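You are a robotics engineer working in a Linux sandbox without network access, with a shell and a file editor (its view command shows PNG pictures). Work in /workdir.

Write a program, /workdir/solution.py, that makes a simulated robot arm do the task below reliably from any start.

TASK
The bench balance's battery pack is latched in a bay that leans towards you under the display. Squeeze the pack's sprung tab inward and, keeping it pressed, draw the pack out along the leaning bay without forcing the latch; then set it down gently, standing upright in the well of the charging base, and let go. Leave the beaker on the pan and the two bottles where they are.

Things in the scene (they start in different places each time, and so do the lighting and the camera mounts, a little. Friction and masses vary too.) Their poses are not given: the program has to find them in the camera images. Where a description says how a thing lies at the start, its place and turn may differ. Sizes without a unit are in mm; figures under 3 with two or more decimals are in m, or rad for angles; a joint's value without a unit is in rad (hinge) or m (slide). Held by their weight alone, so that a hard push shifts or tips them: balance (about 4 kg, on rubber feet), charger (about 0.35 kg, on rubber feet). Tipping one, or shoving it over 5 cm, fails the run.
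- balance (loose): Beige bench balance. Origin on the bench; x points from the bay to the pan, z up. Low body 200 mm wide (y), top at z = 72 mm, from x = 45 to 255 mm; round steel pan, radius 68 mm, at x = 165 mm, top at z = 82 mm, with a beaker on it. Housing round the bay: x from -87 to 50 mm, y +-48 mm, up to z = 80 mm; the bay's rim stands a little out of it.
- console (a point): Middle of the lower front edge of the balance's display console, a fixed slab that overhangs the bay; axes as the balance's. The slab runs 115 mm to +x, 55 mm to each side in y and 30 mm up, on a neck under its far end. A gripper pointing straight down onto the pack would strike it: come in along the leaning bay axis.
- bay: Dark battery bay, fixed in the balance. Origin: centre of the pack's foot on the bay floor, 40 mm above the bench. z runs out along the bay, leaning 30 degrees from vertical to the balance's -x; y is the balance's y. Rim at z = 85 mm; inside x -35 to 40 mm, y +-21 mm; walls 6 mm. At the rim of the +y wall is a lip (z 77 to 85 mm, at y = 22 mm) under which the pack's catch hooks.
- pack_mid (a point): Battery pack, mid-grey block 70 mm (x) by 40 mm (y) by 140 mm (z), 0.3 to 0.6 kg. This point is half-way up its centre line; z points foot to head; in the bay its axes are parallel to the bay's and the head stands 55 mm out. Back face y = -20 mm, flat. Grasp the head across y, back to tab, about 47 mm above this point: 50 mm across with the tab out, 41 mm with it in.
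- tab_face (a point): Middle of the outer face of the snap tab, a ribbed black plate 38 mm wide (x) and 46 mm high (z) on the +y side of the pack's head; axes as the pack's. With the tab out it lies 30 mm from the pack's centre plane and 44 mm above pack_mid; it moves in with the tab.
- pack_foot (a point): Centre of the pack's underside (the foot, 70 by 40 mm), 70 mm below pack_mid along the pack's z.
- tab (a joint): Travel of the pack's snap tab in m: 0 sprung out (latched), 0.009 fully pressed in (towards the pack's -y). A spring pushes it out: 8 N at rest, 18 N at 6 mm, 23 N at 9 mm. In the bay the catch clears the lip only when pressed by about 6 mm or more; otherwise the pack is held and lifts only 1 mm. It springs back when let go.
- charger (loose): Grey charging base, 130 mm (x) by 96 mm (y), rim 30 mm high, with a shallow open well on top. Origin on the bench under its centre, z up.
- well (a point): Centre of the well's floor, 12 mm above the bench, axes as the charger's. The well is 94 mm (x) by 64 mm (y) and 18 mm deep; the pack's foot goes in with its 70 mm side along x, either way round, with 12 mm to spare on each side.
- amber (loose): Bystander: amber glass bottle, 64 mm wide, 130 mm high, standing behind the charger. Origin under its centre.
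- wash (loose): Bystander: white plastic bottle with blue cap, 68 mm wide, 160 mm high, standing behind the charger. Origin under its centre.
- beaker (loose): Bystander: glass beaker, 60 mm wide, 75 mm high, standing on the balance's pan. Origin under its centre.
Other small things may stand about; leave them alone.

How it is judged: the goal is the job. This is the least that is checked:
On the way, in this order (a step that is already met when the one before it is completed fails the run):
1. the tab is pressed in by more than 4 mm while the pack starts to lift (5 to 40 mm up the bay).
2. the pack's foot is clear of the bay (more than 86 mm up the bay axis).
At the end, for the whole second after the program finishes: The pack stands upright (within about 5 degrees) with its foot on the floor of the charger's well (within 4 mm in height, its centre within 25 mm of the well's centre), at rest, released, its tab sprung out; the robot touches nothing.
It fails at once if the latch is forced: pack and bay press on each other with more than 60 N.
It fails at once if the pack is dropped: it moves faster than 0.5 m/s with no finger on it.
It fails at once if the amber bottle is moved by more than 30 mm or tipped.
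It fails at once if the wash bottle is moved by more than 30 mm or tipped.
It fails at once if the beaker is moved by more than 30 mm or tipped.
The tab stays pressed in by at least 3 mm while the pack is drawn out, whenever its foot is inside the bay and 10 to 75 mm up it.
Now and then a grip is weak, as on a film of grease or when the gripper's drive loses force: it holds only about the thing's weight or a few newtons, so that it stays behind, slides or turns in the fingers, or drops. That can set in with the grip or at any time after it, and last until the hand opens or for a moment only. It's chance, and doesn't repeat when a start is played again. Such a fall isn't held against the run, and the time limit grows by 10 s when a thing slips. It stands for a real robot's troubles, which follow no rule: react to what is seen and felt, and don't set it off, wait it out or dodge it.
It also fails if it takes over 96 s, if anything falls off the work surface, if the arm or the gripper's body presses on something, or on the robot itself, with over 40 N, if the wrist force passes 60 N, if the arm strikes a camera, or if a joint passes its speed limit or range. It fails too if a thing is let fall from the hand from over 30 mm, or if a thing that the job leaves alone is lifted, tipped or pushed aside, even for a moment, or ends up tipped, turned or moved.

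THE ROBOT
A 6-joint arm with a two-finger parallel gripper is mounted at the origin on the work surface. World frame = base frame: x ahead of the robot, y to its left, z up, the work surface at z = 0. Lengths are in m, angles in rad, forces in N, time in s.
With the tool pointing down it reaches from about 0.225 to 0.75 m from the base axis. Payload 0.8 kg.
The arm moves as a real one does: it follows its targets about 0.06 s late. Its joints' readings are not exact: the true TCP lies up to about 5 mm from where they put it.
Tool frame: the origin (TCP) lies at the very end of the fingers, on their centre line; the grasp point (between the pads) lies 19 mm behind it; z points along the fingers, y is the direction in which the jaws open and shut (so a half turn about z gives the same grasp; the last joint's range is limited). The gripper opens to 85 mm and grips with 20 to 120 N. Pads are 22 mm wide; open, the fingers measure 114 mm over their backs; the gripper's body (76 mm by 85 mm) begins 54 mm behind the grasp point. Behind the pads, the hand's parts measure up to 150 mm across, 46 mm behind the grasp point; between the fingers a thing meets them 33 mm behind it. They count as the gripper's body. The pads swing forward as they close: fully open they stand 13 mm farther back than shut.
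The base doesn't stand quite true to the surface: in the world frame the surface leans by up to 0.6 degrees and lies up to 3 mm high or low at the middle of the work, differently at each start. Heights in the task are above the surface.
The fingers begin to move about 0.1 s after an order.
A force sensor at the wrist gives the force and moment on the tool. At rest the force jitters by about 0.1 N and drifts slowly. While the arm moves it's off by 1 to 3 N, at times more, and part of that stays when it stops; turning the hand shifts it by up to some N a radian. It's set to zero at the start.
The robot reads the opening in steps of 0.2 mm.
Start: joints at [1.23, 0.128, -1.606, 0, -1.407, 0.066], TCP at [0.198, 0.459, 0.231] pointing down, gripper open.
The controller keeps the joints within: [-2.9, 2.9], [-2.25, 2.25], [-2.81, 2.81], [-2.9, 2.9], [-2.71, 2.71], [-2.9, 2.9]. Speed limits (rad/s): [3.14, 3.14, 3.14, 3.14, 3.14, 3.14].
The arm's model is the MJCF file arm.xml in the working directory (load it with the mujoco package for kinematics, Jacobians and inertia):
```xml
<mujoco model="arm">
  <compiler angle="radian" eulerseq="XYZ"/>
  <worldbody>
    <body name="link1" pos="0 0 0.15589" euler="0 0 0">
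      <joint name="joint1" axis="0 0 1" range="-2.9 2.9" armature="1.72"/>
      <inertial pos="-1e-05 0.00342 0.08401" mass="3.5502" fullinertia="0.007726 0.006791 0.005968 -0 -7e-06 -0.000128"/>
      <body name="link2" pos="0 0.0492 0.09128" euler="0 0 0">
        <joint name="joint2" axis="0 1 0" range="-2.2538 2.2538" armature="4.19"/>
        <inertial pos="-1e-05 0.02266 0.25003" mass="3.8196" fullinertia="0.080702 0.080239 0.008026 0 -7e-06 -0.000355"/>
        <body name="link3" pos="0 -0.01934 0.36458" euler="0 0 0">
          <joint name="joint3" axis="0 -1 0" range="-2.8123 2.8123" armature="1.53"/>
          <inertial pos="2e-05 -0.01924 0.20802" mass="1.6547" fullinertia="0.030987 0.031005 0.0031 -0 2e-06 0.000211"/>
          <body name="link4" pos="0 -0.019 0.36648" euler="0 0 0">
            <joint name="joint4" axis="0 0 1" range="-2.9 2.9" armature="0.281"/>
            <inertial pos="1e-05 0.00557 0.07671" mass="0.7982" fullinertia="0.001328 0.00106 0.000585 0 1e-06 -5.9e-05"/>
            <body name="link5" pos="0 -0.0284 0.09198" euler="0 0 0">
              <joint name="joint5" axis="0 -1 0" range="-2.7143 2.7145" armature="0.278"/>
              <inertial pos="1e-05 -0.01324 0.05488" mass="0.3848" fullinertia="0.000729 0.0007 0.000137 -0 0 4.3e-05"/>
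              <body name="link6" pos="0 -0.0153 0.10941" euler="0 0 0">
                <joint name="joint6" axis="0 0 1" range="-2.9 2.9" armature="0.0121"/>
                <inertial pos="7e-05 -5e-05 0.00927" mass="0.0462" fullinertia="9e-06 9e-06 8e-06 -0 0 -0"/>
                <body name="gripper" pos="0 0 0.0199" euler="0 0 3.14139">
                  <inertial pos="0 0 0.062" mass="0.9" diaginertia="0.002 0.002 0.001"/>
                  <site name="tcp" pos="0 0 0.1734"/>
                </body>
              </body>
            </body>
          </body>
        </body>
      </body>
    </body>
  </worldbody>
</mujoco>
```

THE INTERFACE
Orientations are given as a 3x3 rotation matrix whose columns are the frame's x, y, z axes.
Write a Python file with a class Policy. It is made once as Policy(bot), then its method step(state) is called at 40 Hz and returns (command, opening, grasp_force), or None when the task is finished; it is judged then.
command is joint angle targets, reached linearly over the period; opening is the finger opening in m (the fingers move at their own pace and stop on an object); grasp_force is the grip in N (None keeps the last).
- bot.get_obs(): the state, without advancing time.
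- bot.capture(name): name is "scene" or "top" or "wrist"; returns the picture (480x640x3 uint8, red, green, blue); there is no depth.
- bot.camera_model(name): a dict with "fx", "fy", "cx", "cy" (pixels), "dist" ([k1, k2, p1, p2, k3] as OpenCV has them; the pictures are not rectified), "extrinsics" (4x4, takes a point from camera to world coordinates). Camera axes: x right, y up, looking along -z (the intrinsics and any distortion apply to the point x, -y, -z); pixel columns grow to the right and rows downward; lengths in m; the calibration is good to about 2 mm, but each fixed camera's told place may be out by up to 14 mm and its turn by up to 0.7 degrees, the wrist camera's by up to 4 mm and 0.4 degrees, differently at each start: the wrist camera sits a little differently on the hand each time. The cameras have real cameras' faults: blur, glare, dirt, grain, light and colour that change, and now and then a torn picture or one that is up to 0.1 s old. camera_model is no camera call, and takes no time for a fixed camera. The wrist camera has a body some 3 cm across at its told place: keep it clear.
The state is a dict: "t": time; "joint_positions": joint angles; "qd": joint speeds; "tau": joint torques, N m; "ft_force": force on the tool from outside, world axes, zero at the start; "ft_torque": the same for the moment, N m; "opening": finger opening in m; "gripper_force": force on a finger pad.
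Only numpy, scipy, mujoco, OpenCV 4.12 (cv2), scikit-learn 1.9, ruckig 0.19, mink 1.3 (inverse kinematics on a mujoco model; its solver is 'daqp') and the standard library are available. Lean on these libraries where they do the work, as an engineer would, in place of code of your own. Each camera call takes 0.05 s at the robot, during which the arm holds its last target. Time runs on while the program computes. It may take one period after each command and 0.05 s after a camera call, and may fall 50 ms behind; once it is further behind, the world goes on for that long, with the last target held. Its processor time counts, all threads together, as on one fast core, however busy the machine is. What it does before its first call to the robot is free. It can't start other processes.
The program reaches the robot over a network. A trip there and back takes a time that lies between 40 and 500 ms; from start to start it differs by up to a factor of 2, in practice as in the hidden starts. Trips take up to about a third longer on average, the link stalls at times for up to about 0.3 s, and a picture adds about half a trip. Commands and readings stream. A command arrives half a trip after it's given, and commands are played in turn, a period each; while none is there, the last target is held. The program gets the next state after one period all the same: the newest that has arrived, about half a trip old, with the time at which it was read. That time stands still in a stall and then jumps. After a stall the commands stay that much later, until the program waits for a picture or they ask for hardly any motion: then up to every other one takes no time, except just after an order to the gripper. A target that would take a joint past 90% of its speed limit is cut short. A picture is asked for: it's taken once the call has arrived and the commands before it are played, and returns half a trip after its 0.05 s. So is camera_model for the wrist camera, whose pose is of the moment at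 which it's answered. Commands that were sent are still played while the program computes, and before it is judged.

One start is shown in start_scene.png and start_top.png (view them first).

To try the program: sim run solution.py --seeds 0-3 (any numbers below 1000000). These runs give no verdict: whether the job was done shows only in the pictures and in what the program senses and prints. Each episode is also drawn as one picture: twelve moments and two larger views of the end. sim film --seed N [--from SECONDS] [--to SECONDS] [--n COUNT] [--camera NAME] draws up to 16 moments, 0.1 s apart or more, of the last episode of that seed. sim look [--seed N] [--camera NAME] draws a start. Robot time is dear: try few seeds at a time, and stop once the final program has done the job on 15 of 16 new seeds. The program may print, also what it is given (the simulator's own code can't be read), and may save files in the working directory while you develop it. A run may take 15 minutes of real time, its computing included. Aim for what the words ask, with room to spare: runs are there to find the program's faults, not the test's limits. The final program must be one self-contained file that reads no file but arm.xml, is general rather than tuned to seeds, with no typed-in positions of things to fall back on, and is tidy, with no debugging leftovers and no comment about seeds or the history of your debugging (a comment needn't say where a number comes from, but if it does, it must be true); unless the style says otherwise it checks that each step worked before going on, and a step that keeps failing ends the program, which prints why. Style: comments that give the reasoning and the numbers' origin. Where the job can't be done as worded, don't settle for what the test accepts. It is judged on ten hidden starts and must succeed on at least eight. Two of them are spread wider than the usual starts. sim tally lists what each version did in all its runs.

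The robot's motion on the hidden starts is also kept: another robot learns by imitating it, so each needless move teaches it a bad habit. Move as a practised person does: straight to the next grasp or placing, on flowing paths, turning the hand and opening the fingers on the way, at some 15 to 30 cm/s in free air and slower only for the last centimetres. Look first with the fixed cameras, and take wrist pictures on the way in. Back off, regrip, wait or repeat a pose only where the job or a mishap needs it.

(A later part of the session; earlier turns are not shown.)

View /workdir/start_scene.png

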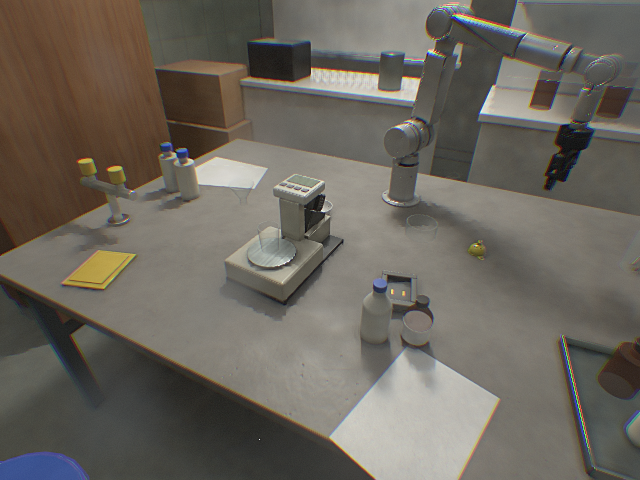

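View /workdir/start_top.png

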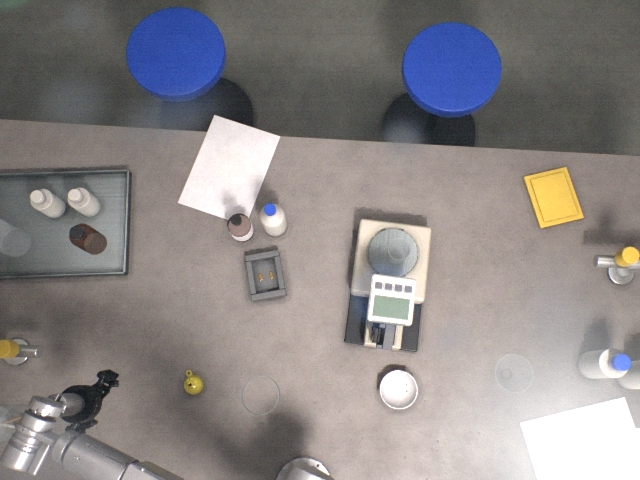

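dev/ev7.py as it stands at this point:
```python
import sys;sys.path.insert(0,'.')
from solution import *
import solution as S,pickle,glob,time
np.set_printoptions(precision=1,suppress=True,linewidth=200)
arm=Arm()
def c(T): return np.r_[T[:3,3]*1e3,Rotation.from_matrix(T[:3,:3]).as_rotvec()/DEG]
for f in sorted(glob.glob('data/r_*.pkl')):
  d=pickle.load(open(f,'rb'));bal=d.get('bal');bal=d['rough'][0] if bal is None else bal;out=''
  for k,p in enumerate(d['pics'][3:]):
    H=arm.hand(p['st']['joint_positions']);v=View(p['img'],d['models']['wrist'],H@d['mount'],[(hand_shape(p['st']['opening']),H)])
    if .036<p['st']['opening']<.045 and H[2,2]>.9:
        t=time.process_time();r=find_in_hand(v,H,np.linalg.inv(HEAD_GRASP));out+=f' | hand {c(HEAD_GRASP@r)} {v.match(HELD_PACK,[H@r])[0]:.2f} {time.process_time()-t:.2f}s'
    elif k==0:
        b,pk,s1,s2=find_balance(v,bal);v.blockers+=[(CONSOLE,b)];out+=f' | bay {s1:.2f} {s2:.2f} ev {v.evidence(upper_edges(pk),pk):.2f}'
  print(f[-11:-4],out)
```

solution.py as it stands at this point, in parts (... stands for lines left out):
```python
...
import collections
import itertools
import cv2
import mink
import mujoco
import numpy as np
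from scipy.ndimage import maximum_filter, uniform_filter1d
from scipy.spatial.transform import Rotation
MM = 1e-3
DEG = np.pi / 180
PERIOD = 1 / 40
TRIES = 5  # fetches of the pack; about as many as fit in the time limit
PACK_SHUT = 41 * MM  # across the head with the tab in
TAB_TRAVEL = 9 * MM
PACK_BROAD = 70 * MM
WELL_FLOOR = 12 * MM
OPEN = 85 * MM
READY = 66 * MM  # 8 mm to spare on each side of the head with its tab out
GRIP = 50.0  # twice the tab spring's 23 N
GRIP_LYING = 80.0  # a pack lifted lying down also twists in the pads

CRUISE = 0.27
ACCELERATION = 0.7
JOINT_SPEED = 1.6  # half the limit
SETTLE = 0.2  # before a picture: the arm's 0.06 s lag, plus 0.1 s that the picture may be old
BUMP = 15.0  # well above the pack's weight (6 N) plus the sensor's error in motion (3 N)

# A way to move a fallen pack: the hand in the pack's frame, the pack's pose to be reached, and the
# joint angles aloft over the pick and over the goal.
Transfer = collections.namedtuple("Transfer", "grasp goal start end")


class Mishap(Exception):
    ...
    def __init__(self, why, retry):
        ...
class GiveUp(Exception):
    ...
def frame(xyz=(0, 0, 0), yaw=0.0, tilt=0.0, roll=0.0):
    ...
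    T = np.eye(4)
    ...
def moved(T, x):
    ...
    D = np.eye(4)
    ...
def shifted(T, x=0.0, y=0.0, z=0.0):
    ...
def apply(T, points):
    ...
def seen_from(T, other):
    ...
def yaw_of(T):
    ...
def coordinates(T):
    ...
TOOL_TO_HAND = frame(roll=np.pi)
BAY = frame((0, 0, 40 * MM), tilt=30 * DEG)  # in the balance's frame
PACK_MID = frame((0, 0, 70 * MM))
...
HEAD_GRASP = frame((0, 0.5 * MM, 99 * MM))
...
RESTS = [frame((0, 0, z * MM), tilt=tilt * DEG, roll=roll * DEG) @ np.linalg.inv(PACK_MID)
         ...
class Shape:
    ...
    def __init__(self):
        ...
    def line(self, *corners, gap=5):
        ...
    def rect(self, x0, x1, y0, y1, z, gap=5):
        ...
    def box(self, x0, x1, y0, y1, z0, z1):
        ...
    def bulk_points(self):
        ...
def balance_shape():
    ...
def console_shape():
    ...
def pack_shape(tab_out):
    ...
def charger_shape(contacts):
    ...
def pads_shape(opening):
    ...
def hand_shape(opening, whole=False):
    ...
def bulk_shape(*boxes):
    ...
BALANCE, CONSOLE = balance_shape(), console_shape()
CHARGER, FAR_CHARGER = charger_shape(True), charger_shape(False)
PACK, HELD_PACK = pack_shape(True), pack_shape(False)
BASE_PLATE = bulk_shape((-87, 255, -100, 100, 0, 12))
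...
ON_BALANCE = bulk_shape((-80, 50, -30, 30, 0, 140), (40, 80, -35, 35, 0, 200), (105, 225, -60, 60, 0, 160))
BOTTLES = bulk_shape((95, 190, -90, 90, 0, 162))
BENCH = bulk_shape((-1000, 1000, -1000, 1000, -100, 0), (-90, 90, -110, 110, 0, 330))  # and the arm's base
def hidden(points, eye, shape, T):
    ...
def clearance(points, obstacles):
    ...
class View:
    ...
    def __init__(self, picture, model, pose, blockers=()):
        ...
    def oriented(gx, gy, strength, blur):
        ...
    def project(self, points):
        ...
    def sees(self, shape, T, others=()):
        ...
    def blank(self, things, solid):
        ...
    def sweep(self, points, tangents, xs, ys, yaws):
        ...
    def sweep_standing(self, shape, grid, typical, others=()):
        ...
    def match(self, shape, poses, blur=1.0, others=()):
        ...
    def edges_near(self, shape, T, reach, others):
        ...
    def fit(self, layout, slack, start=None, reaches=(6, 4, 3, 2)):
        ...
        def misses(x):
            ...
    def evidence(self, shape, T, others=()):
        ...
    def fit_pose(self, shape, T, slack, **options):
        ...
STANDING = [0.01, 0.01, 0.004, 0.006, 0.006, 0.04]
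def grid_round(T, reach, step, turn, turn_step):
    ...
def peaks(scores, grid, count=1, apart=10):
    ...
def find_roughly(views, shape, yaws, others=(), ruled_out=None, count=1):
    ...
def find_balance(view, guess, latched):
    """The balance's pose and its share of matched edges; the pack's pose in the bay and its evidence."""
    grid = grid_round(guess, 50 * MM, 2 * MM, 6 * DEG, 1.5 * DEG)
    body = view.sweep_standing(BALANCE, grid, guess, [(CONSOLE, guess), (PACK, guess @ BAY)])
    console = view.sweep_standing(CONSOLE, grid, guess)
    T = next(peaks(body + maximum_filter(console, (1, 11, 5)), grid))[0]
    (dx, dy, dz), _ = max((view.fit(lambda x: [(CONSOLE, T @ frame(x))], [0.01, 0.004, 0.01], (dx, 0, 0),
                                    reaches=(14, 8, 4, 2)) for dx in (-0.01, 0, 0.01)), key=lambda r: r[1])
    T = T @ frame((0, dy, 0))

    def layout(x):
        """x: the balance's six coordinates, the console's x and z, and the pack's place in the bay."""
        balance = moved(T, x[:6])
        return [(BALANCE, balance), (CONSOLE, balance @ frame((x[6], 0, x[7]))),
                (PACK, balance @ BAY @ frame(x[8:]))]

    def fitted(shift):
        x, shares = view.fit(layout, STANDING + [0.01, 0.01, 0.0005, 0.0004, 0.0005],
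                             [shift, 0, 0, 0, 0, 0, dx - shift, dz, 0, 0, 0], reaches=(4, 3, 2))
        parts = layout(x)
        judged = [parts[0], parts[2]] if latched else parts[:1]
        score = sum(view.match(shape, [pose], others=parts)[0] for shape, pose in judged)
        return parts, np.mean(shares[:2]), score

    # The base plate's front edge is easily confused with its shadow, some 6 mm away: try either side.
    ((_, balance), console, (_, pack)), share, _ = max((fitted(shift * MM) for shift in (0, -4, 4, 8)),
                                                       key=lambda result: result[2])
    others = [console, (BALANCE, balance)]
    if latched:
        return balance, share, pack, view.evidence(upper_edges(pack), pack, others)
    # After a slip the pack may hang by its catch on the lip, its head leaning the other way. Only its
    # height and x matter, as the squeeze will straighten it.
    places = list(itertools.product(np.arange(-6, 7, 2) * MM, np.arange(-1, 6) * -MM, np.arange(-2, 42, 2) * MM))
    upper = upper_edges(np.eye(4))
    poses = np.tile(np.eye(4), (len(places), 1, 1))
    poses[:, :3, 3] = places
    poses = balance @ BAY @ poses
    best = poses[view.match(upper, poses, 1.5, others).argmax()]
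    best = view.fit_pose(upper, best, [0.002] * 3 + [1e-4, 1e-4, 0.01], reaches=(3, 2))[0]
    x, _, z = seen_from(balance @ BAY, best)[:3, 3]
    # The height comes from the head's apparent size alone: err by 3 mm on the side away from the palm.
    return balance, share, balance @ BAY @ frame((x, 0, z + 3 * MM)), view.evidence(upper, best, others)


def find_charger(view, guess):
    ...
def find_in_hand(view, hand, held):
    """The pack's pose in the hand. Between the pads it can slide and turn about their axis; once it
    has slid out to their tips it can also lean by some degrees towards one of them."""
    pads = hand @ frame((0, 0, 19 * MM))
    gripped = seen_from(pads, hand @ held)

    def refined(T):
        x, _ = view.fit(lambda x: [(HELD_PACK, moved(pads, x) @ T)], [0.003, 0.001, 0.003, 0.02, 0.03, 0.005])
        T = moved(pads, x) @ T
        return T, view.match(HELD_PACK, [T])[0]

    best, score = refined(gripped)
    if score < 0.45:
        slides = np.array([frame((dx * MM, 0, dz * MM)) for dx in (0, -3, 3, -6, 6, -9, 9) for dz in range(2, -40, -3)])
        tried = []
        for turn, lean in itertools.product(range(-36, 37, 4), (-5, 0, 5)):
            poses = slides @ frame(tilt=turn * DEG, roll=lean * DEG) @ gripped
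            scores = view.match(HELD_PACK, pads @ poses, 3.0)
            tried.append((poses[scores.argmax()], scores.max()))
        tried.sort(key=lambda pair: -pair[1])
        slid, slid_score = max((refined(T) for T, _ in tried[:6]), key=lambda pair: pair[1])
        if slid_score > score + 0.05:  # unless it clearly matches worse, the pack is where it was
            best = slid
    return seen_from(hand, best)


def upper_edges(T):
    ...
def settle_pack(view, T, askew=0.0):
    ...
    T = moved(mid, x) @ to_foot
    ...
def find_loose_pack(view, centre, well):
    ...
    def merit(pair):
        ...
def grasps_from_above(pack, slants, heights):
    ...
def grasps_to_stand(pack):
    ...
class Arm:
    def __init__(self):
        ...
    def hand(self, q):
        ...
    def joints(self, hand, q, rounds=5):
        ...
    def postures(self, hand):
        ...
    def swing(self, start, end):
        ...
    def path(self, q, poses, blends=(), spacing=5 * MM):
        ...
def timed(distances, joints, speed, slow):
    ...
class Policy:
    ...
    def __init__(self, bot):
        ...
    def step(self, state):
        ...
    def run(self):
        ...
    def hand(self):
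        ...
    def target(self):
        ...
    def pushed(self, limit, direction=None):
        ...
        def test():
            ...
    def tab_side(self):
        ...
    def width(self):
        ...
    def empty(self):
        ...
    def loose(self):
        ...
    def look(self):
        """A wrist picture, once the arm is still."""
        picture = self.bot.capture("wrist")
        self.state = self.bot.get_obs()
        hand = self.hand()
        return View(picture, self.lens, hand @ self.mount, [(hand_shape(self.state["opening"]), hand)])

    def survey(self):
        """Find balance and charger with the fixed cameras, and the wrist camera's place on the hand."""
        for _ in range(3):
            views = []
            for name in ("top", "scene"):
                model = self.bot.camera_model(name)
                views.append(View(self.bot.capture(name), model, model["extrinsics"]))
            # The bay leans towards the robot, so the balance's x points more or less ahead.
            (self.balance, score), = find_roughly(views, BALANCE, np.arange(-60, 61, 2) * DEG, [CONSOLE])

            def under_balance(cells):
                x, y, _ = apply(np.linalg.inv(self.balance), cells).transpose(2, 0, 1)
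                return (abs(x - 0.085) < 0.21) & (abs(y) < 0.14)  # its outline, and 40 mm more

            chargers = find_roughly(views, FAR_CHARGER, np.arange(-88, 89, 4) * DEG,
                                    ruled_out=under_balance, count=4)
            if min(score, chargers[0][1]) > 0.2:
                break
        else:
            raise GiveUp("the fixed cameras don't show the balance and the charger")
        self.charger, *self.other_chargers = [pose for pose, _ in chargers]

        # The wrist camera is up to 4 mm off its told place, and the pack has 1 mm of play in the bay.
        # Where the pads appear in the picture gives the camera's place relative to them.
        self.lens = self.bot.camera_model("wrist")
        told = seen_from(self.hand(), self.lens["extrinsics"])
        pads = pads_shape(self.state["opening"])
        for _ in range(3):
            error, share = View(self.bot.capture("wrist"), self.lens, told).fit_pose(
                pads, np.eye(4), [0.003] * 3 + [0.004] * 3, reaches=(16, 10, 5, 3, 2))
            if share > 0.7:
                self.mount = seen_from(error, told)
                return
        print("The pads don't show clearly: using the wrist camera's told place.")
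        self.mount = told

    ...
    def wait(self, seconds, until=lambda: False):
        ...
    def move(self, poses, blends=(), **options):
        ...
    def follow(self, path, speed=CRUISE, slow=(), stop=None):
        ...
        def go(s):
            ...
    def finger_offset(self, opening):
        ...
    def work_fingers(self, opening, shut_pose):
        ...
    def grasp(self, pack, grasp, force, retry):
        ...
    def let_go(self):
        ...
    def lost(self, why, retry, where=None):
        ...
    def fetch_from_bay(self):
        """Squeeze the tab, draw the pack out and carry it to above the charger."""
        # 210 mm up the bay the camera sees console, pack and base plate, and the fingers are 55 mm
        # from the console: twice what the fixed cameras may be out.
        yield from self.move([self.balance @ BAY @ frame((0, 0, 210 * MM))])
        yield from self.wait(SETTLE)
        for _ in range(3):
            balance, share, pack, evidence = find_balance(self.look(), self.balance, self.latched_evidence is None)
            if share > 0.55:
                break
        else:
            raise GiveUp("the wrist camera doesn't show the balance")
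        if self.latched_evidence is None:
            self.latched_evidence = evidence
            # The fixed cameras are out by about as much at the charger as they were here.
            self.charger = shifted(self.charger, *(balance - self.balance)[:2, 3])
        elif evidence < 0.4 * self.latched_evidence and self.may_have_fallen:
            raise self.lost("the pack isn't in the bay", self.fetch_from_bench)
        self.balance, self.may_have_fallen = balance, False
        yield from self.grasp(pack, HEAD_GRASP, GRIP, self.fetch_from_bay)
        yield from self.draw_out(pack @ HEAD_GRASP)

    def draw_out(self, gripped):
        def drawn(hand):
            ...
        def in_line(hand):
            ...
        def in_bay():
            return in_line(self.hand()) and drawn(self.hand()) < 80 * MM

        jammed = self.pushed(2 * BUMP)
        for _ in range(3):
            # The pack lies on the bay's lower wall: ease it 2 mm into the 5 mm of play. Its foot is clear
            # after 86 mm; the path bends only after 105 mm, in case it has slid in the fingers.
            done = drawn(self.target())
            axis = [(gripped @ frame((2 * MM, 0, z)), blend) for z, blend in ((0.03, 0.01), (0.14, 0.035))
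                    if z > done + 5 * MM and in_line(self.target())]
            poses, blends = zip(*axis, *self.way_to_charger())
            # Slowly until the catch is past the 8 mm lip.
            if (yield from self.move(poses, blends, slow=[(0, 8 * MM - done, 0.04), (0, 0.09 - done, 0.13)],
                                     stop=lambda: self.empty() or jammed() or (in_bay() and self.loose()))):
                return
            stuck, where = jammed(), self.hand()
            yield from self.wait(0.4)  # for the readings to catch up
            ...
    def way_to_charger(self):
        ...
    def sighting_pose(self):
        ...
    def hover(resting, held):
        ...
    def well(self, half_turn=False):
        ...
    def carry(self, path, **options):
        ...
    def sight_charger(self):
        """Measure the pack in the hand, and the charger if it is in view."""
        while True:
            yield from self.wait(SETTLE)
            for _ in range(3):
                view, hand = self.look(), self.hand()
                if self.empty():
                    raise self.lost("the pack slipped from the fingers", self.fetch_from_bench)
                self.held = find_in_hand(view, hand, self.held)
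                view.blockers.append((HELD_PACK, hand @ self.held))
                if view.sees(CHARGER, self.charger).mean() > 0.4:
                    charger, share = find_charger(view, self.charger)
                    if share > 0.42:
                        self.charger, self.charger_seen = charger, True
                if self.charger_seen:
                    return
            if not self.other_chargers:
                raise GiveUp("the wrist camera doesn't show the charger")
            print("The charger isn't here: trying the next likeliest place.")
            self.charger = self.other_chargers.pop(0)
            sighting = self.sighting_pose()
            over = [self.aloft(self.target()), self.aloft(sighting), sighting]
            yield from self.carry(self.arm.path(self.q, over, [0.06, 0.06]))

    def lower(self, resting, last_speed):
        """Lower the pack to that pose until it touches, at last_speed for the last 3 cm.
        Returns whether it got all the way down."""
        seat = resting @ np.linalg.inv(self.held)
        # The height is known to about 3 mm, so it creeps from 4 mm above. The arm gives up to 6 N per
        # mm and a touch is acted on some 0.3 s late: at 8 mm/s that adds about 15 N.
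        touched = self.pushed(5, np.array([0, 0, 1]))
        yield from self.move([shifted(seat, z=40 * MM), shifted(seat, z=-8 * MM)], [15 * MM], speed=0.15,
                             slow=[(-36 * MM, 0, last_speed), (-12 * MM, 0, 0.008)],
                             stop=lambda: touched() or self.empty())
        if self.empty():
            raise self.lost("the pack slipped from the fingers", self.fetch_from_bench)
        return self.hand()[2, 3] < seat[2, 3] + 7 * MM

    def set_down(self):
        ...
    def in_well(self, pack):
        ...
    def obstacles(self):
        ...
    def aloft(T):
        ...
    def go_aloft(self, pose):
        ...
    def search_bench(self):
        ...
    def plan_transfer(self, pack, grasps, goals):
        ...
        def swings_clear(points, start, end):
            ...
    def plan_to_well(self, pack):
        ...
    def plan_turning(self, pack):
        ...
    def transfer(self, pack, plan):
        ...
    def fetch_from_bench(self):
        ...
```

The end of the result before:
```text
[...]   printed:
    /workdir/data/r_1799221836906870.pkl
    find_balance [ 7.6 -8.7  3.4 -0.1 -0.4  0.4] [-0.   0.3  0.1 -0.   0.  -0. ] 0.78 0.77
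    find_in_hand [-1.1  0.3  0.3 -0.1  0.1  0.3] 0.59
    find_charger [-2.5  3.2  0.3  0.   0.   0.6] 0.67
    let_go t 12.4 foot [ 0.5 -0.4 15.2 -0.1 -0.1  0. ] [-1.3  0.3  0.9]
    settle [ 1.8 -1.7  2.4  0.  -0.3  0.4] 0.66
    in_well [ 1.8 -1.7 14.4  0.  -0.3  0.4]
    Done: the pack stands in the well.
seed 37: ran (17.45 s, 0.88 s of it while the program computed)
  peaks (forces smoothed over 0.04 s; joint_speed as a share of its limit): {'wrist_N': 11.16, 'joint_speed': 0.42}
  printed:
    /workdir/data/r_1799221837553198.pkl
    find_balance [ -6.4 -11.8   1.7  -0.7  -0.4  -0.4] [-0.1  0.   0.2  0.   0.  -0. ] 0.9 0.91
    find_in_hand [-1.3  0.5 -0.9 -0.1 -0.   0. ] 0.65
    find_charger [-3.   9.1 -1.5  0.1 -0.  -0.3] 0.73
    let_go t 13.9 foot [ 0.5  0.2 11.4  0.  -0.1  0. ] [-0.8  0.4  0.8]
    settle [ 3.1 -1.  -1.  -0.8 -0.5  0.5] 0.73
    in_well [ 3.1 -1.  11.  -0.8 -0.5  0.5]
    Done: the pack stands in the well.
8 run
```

```bash
cd /workdir; python - <<'E'
s=open('solution.py').read()
def rep(a,b):
    global s
    assert s.count(a)==1,a
    s=s.replace(a,b)
def cut(a,b,new):
    global s
    i=s.index(a);j=s.index(b,i);s=s[:i]+new+s[j:]
rep('''    def survey(self):''','''    def best_look(self, find, good):
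        """find(view) returns a result and its share of matched edges. A picture may be torn or
        dazzled: if the share isn't good, take up to two more and keep the best."""
        results = []
        while len(results) < 3 and not (results and results[-1][1] > good):
            results.append(find(self.look()))
        return max(results, key=lambda result: result[1])

    def survey(self):''')
cut("        for _ in range(3):\n            balance, share, pack","        if self.latched_evidence is None:",'''        latched = self.latched_evidence is None
        balance, share, pack, evidence = self.best_look(lambda view: find_balance(view, self.balance, latched), 0.7)
        if share < 0.45:
            raise GiveUp("the wrist camera doesn't show the balance")
''')
rep("        if self.latched_evidence is None:\n","        if latched:\n")
cut("        while True:\n            yield from self.wait(SETTLE)","            if not self.other_chargers",'''        def find(view):
            if self.empty():
                raise self.lost("the pack slipped from the fingers", self.fetch_from_bench)
            held = find_in_hand(view, self.hand(), self.held)
            view.blockers.append((HELD_PACK, self.hand() @ held))
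            if self.charger_seen and view.sees(CHARGER, self.charger).mean() < 0.4:
                return self.charger, 1.0, held  # a slanting hand hides it
            return *find_charger(view, self.charger), held

        while True:
            yield from self.wait(SETTLE)
            charger, share, self.held = self.best_look(find, 0.5)
            if share > 0.35:
                self.charger, self.charger_seen = charger, True
            if self.charger_seen:
                return
''')
rep("[pose for pose, _ in chargers]","[pose for pose, score in chargers if score > 0.7 * chargers[0][1]]")
rep("yield from self.wait(0.4)  # for","yield from self.wait(0.4, self.empty)  # for")
rep("return self.hand()[2, 3] < seat[2, 3] + 7 * MM","return self.hand()[2, 3] < seat[2, 3] + 9 * MM  # half-way to the rim's height")
rep("(-12 * MM, 0, 0.008)","(-13 * MM, 0, 0.008)")
rep("is known to about 3 mm, so it creeps from 4 mm above","is known to about 4 mm, so it creeps from 5 mm above")
rep("BUMP = 15.0  # well above the pack's weight (6 N) plus the sensor's error in motion (3 N)","BUMP = 30.0  # half the wrist's limit, and far above the pack's 6 N plus the sensor's 3 N error in motion")
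s=s.replace("2 * BUMP","BUMP")
open('solution.py','w').write(s)
E
cat > dev/ev12.py <<'E'
import sys;sys.path.insert(0,'.')
import re,pickle,glob,numpy as np
src=open('solution.py').read().replace("    if score < 0.45:","    if True:").replace("        if slid_score > score + 0.05:","        print('%.2f'%score,[('%.2f'%b,int(np.linalg.norm((a-best)[:3,3])*1e3)) for a,b in (refined(T) for T,_ in tried[:6])])\n        if 0:")
exec(src);arm=Arm()
for f in sorted(glob.glob('data/r_*.pkl'))[-22:]:
  d=pickle.load(open(f,'rb'))
  for p in d['pics'][3:]:
    H=arm.hand(p['st']['joint_positions'])
    if .036<p['st']['opening']<.045 and H[2,2]>.9:
      v=View(p['img'],d['models']['wrist'],H@d['mount'],[(hand_shape(p['st']['opening']),H)]);find_in_hand(v,H,np.linalg.inv(HEAD_GRASP))
L=[]
for f in sorted(glob.glob('data/r_*.pkl')):
  d=pickle.load(open(f,'rb'))
  if 'bal' in d: L.append(np.r_[coordinates(d['bal'])[[0,1,3]],coordinates(d['ch'])[[0,1,3]],seen_from(d['bal'],d['ch'])[:2,3]])
np.set_printoptions(precision=2,suppress=True);L=np.array(L);print(L.min(0),L.max(0),abs(L).min(0))
rng=np.random.default_rng(0);P=Policy(None);P.held=np.linalg.inv(HEAD_GRASP);q0=np.array([1.23,.128,-1.606,0,-1.407,.066]);n=0;res=[]
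while n<250:
    P.balance=frame((rng.uniform(.39,.74),rng.uniform(-.38,.38),0),rng.uniform(-.55,.55));P.charger=frame((rng.uniform(.40,.74),rng.uniform(-.46,.46),0),rng.uniform(-.6,.6))
    if abs(seen_from(P.balance,P.charger)[1,3])<.22 or np.hypot(*P.charger[:2,3])>.76 or np.hypot(*P.balance[:2,3])>.78 or clearance(apply(P.charger,BOTTLES.bulk_points()),P.obstacles()[:4])<.01: continue
    n+=1;g=P.balance@BAY@HEAD_GRASP;tag=(coordinates(P.balance)[[0,1,3]],coordinates(P.charger)[[0,1,3]])
    a=arm.path(q0,[P.balance@BAY@frame((0,0,.21))],spacing=.01);b=a and arm.path(a[1][-1],[g],spacing=.01)
    w=P.way_to_charger();c=b and arm.path(b[1][-1],[g@frame((.002,0,.14))]+[x[0] for x in w],[.035,.07],spacing=.01);seat=P.well()@HEAD_GRASP;e=c and arm.path(c[1][-1],[shifted(seat,z=.04),seat],[.015],spacing=.01)
    if not e: print('unreach',tag,[bool(x) for x in(a,b,c,e)]);continue
    ob=P.obstacles();op=hand_shape(.085,True).bulk_points();la=np.r_[hand_shape(.041,True).bulk_points(),apply(P.held,PACK.bulk_points())]
    r=[min(clearance(apply(arm.hand(q),op),ob) for q in a[1][::2]),min(clearance(apply(arm.hand(q),la),ob) for q in c[1][14::2]),min(clearance(apply(arm.hand(q),la),ob[:4]+ob[5:6]) for q in e[1][::2])];res.append(r)
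    if min(r)<.008: print('close',tag,np.array(r)*1e3)
print(np.percentile(res,[0,5,50],axis=0)*1e3)
E
python dev/ev12.py; sim tally | tail -20
```

```text
0.52 [('0.52', 0), ('0.44', 52), ('0.41', 28), ('0.47', 5), ('0.44', 10), ('0.41', 12)]
0.61 [('0.60', 3), ('0.45', 4), ('0.42', 29), ('0.49', 8), ('0.58', 15), ('0.56', 44)]
0.50 [('0.52', 0), ('0.47', 50), ('0.65', 48), ('0.41', 17), ('0.43', 3), ('0.42', 3)]
0.56 [('0.57', 0), ('0.41', 48), ('0.49', 7), ('0.50', 46), ('0.43', 17), ('0.39', 57)]
0.22 [('0.53', 50), ('0.49', 58), ('0.46', 66), ('0.62', 20), ('0.48', 75), ('0.53', 43)]
0.27 [('0.62', 17), ('0.43', 57), ('0.47', 48), ('0.46', 73), ('0.41', 64), ('0.49', 40)]
0.64 [('0.64', 0), ('0.51', 9), ('0.51', 48), ('0.63', 0), ('0.42', 17), ('0.50', 9)]
0.59 [('0.58', 0), ('0.52', 8), ('0.49', 3), ('0.48', 44), ('0.36', 27), ('0.35', 48)]
0.57 [('0.59', 0), ('0.40', 59), ('0.55', 43), ('0.60', 2), ('0.41', 3), ('0.38', 50)]
0.63 [('0.63', 0), ('0.49', 9), ('0.54', 49), ('0.62', 0), ('0.41', 17), ('0.53', 3)]
0.58 [('0.58', 0), ('0.47', 50), ('0.67', 48), ('0.42', 3), ('0.58', 0), ('0.37', 17)]
0.54 [('0.54', 0), ('0.41', 17), ('0.46', 2), ('0.54', 47), ('0.56', 47), ('0.34', 38)]
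0.63 [('0.62', 0), ('0.52', 8), ('0.40', 49), ('0.42', 44), ('0.51', 4), ('0.40', 58)]
0.55 [('0.54', 0), ('0.49', 8), ('0.54', 4), ('0.41', 44), ('0.38', 46), ('0.45', 12)]
0.49 [('0.48', 3), ('0.43', 2), ('0.49', 2), ('0.27', 19), ('0.32', 17), ('0.30', 30)]
0.57 [('0.57', 0), ('0.70', 46), ('0.47', 4), ('0.64', 47), ('0.40', 29), ('0.47', 4)]
0.58 [('0.49', 1), ('0.59', 0), ('0.38', 47), ('0.51', 38), ('0.42', 13), ('0.38', 25)]
0.57 [('0.55', 4), ('0.44', 2), ('0.55', 4), ('0.60', 48), ('0.43', 18), ('0.51', 11)]
0.59 [('0.56', 3), ('0.50', 3), ('0.59', 44), ('0.43', 47), ('0.40', 27), ('0.38', 19)]
0.60 [('0.60', 0), ('0.49', 9), ('0.36', 44), ('0.40', 49), ('0.36', 30), ('0.55', 5)]
0.65 [('0.64', 0), ('0.53', 9), ('0.49', 5), ('0.59', 46), ('0.47', 11), ('0.25', 22)]
[ 0.43 -0.41 -0.33  0.44 -0.39 -0.35 -0.24 -0.67] [0.7  0.31 0.31 0.68 0.41 0.34 0.27 0.72] [0.43 0.1  0.   0.44 0.09 0.01 0.   0.23]
close (array([0.66, 0.01, 0.47]), array([ 0.42,  0.31, -0.52])) [56.61 -5.22 57.  ]
close (array([ 0.65, -0.05,  0.1 ]), array([ 0.44,  0.21, -0.26])) [ 56.61 -17.04  57.  ]
close (array([0.53, 0.37, 0.47]), array([0.45, 0.08, 0.24])) [56.61  7.87 57.  ]
close (array([ 0.66, -0.13,  0.39]), array([ 0.4 ,  0.12, -0.24])) [57.21 -4.28 57.  ]
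close (array([ 0.73, -0.26, -0.45]), array([ 0.5 ,  0.13, -0.28])) [56.61 -2.36 57.  ]
close (array([ 0.72, -0.13, -0.2 ]), array([ 0.41,  0.18, -0.47])) [ 56.61 -43.51  57.  ]
close (array([0.59, 0.29, 0.21]), array([ 0.43, -0.01,  0.54])) [ 60.97 -27.4   57.  ]
close (array([ 0.7 , -0.12,  0.07]), array([ 0.44, -0.41,  0.41])) [ 56.61 -36.09  57.  ]
close (array([ 0.67, -0.05, -0.27]), array([ 0.41,  0.39, -0.55])) [ 62.37 -15.84  57.  ]
close (array([0.72, 0.01, 0.16]), array([ 0.4 , -0.33,  0.38])) [ 56.61 -28.84  57.  ]
close (array([0.7 , 0.07, 0.22]), array([ 0.47, -0.39,  0.54])) [60.53 -5.92 57.  ]
close (array([0.69, 0.32, 0.04]), array([0.47, 0.02, 0.6 ])) [ 55.6  -34.83  57.  ]
close (array([ 0.66, -0.27, -0.19]), array([ 0.49, -0.01,  0.04])) [56.61  4.62 57.  ]
[[ 13.35 -43.51  26.87]
 [ 30.52   8.18  57.  ]
 [ 56.61  10.8   57.  ]]
versions 1-6: 29 runs
version 7, dev/t.py: 3 runs, on seeds 10-12; peak wrist force 10 N, highest fall 111 mm, largest shift of a thing to be left alone 66 mm
version 8, dev/t.py: 3 runs, on seeds 10-12; peak wrist force 60 N, highest fall 124 mm, largest shift of a thing to be left alone 40 mm
version 9, dev/t.py: 2 runs, on seeds 13-14; peak wrist force 24 N, highest fall 0 mm, largest shift of a thing to be left alone 0 mm
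version 10, dev/t.py: 2 runs, on seeds 15-16; peak wrist force 61 N, highest fall 0 mm, largest shift of a thing to be left alone 0 mm
version 11, dev/t.py: 2 runs, on seeds 17-18; peak wrist force 12 N, highest fall 0 mm, largest shift of a thing to be left alone 0 mm
version 12, dev/t.py: 2 runs, on seeds 19-20; peak wrist force 60 N, highest fall 26 mm, largest shift of a thing to be left alone 0 mm
version 13, dev/t.py: 2 runs, on seeds 16-17; peak wrist force 52 N, highest fall 0 mm, largest shift of a thing to be left alone 0 mm
version 14, dev/t.py: 4 runs, on seeds 21-24; peak wrist force 17 N, highest fall 114 mm, largest shift of a thing to be left alone 88 mm
version 15, dev/t.py: 2 runs, on seeds 15-16; peak wrist force 28 N, highest fall 0 mm, largest shift of a thing to be left alone 0 mm
version 16, dev/t.py: 2 runs, on seeds 19-20; peak wrist force 15 N, highest fall 41 mm, largest shift of a thing to be left alone 0 mm
version 17, dev/t.py: 1 runs, on seeds 14; peak wrist force 20 N, highest fall 0 mm, largest shift of a thing to be left alone 0 mm
version 18, dev/t.py: 8 runs, on seeds 30-37; peak wrist force 14 N, highest fall 0 mm, largest shift of a thing to be left alone 0 mm
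The program as it stands hasn't run.
```

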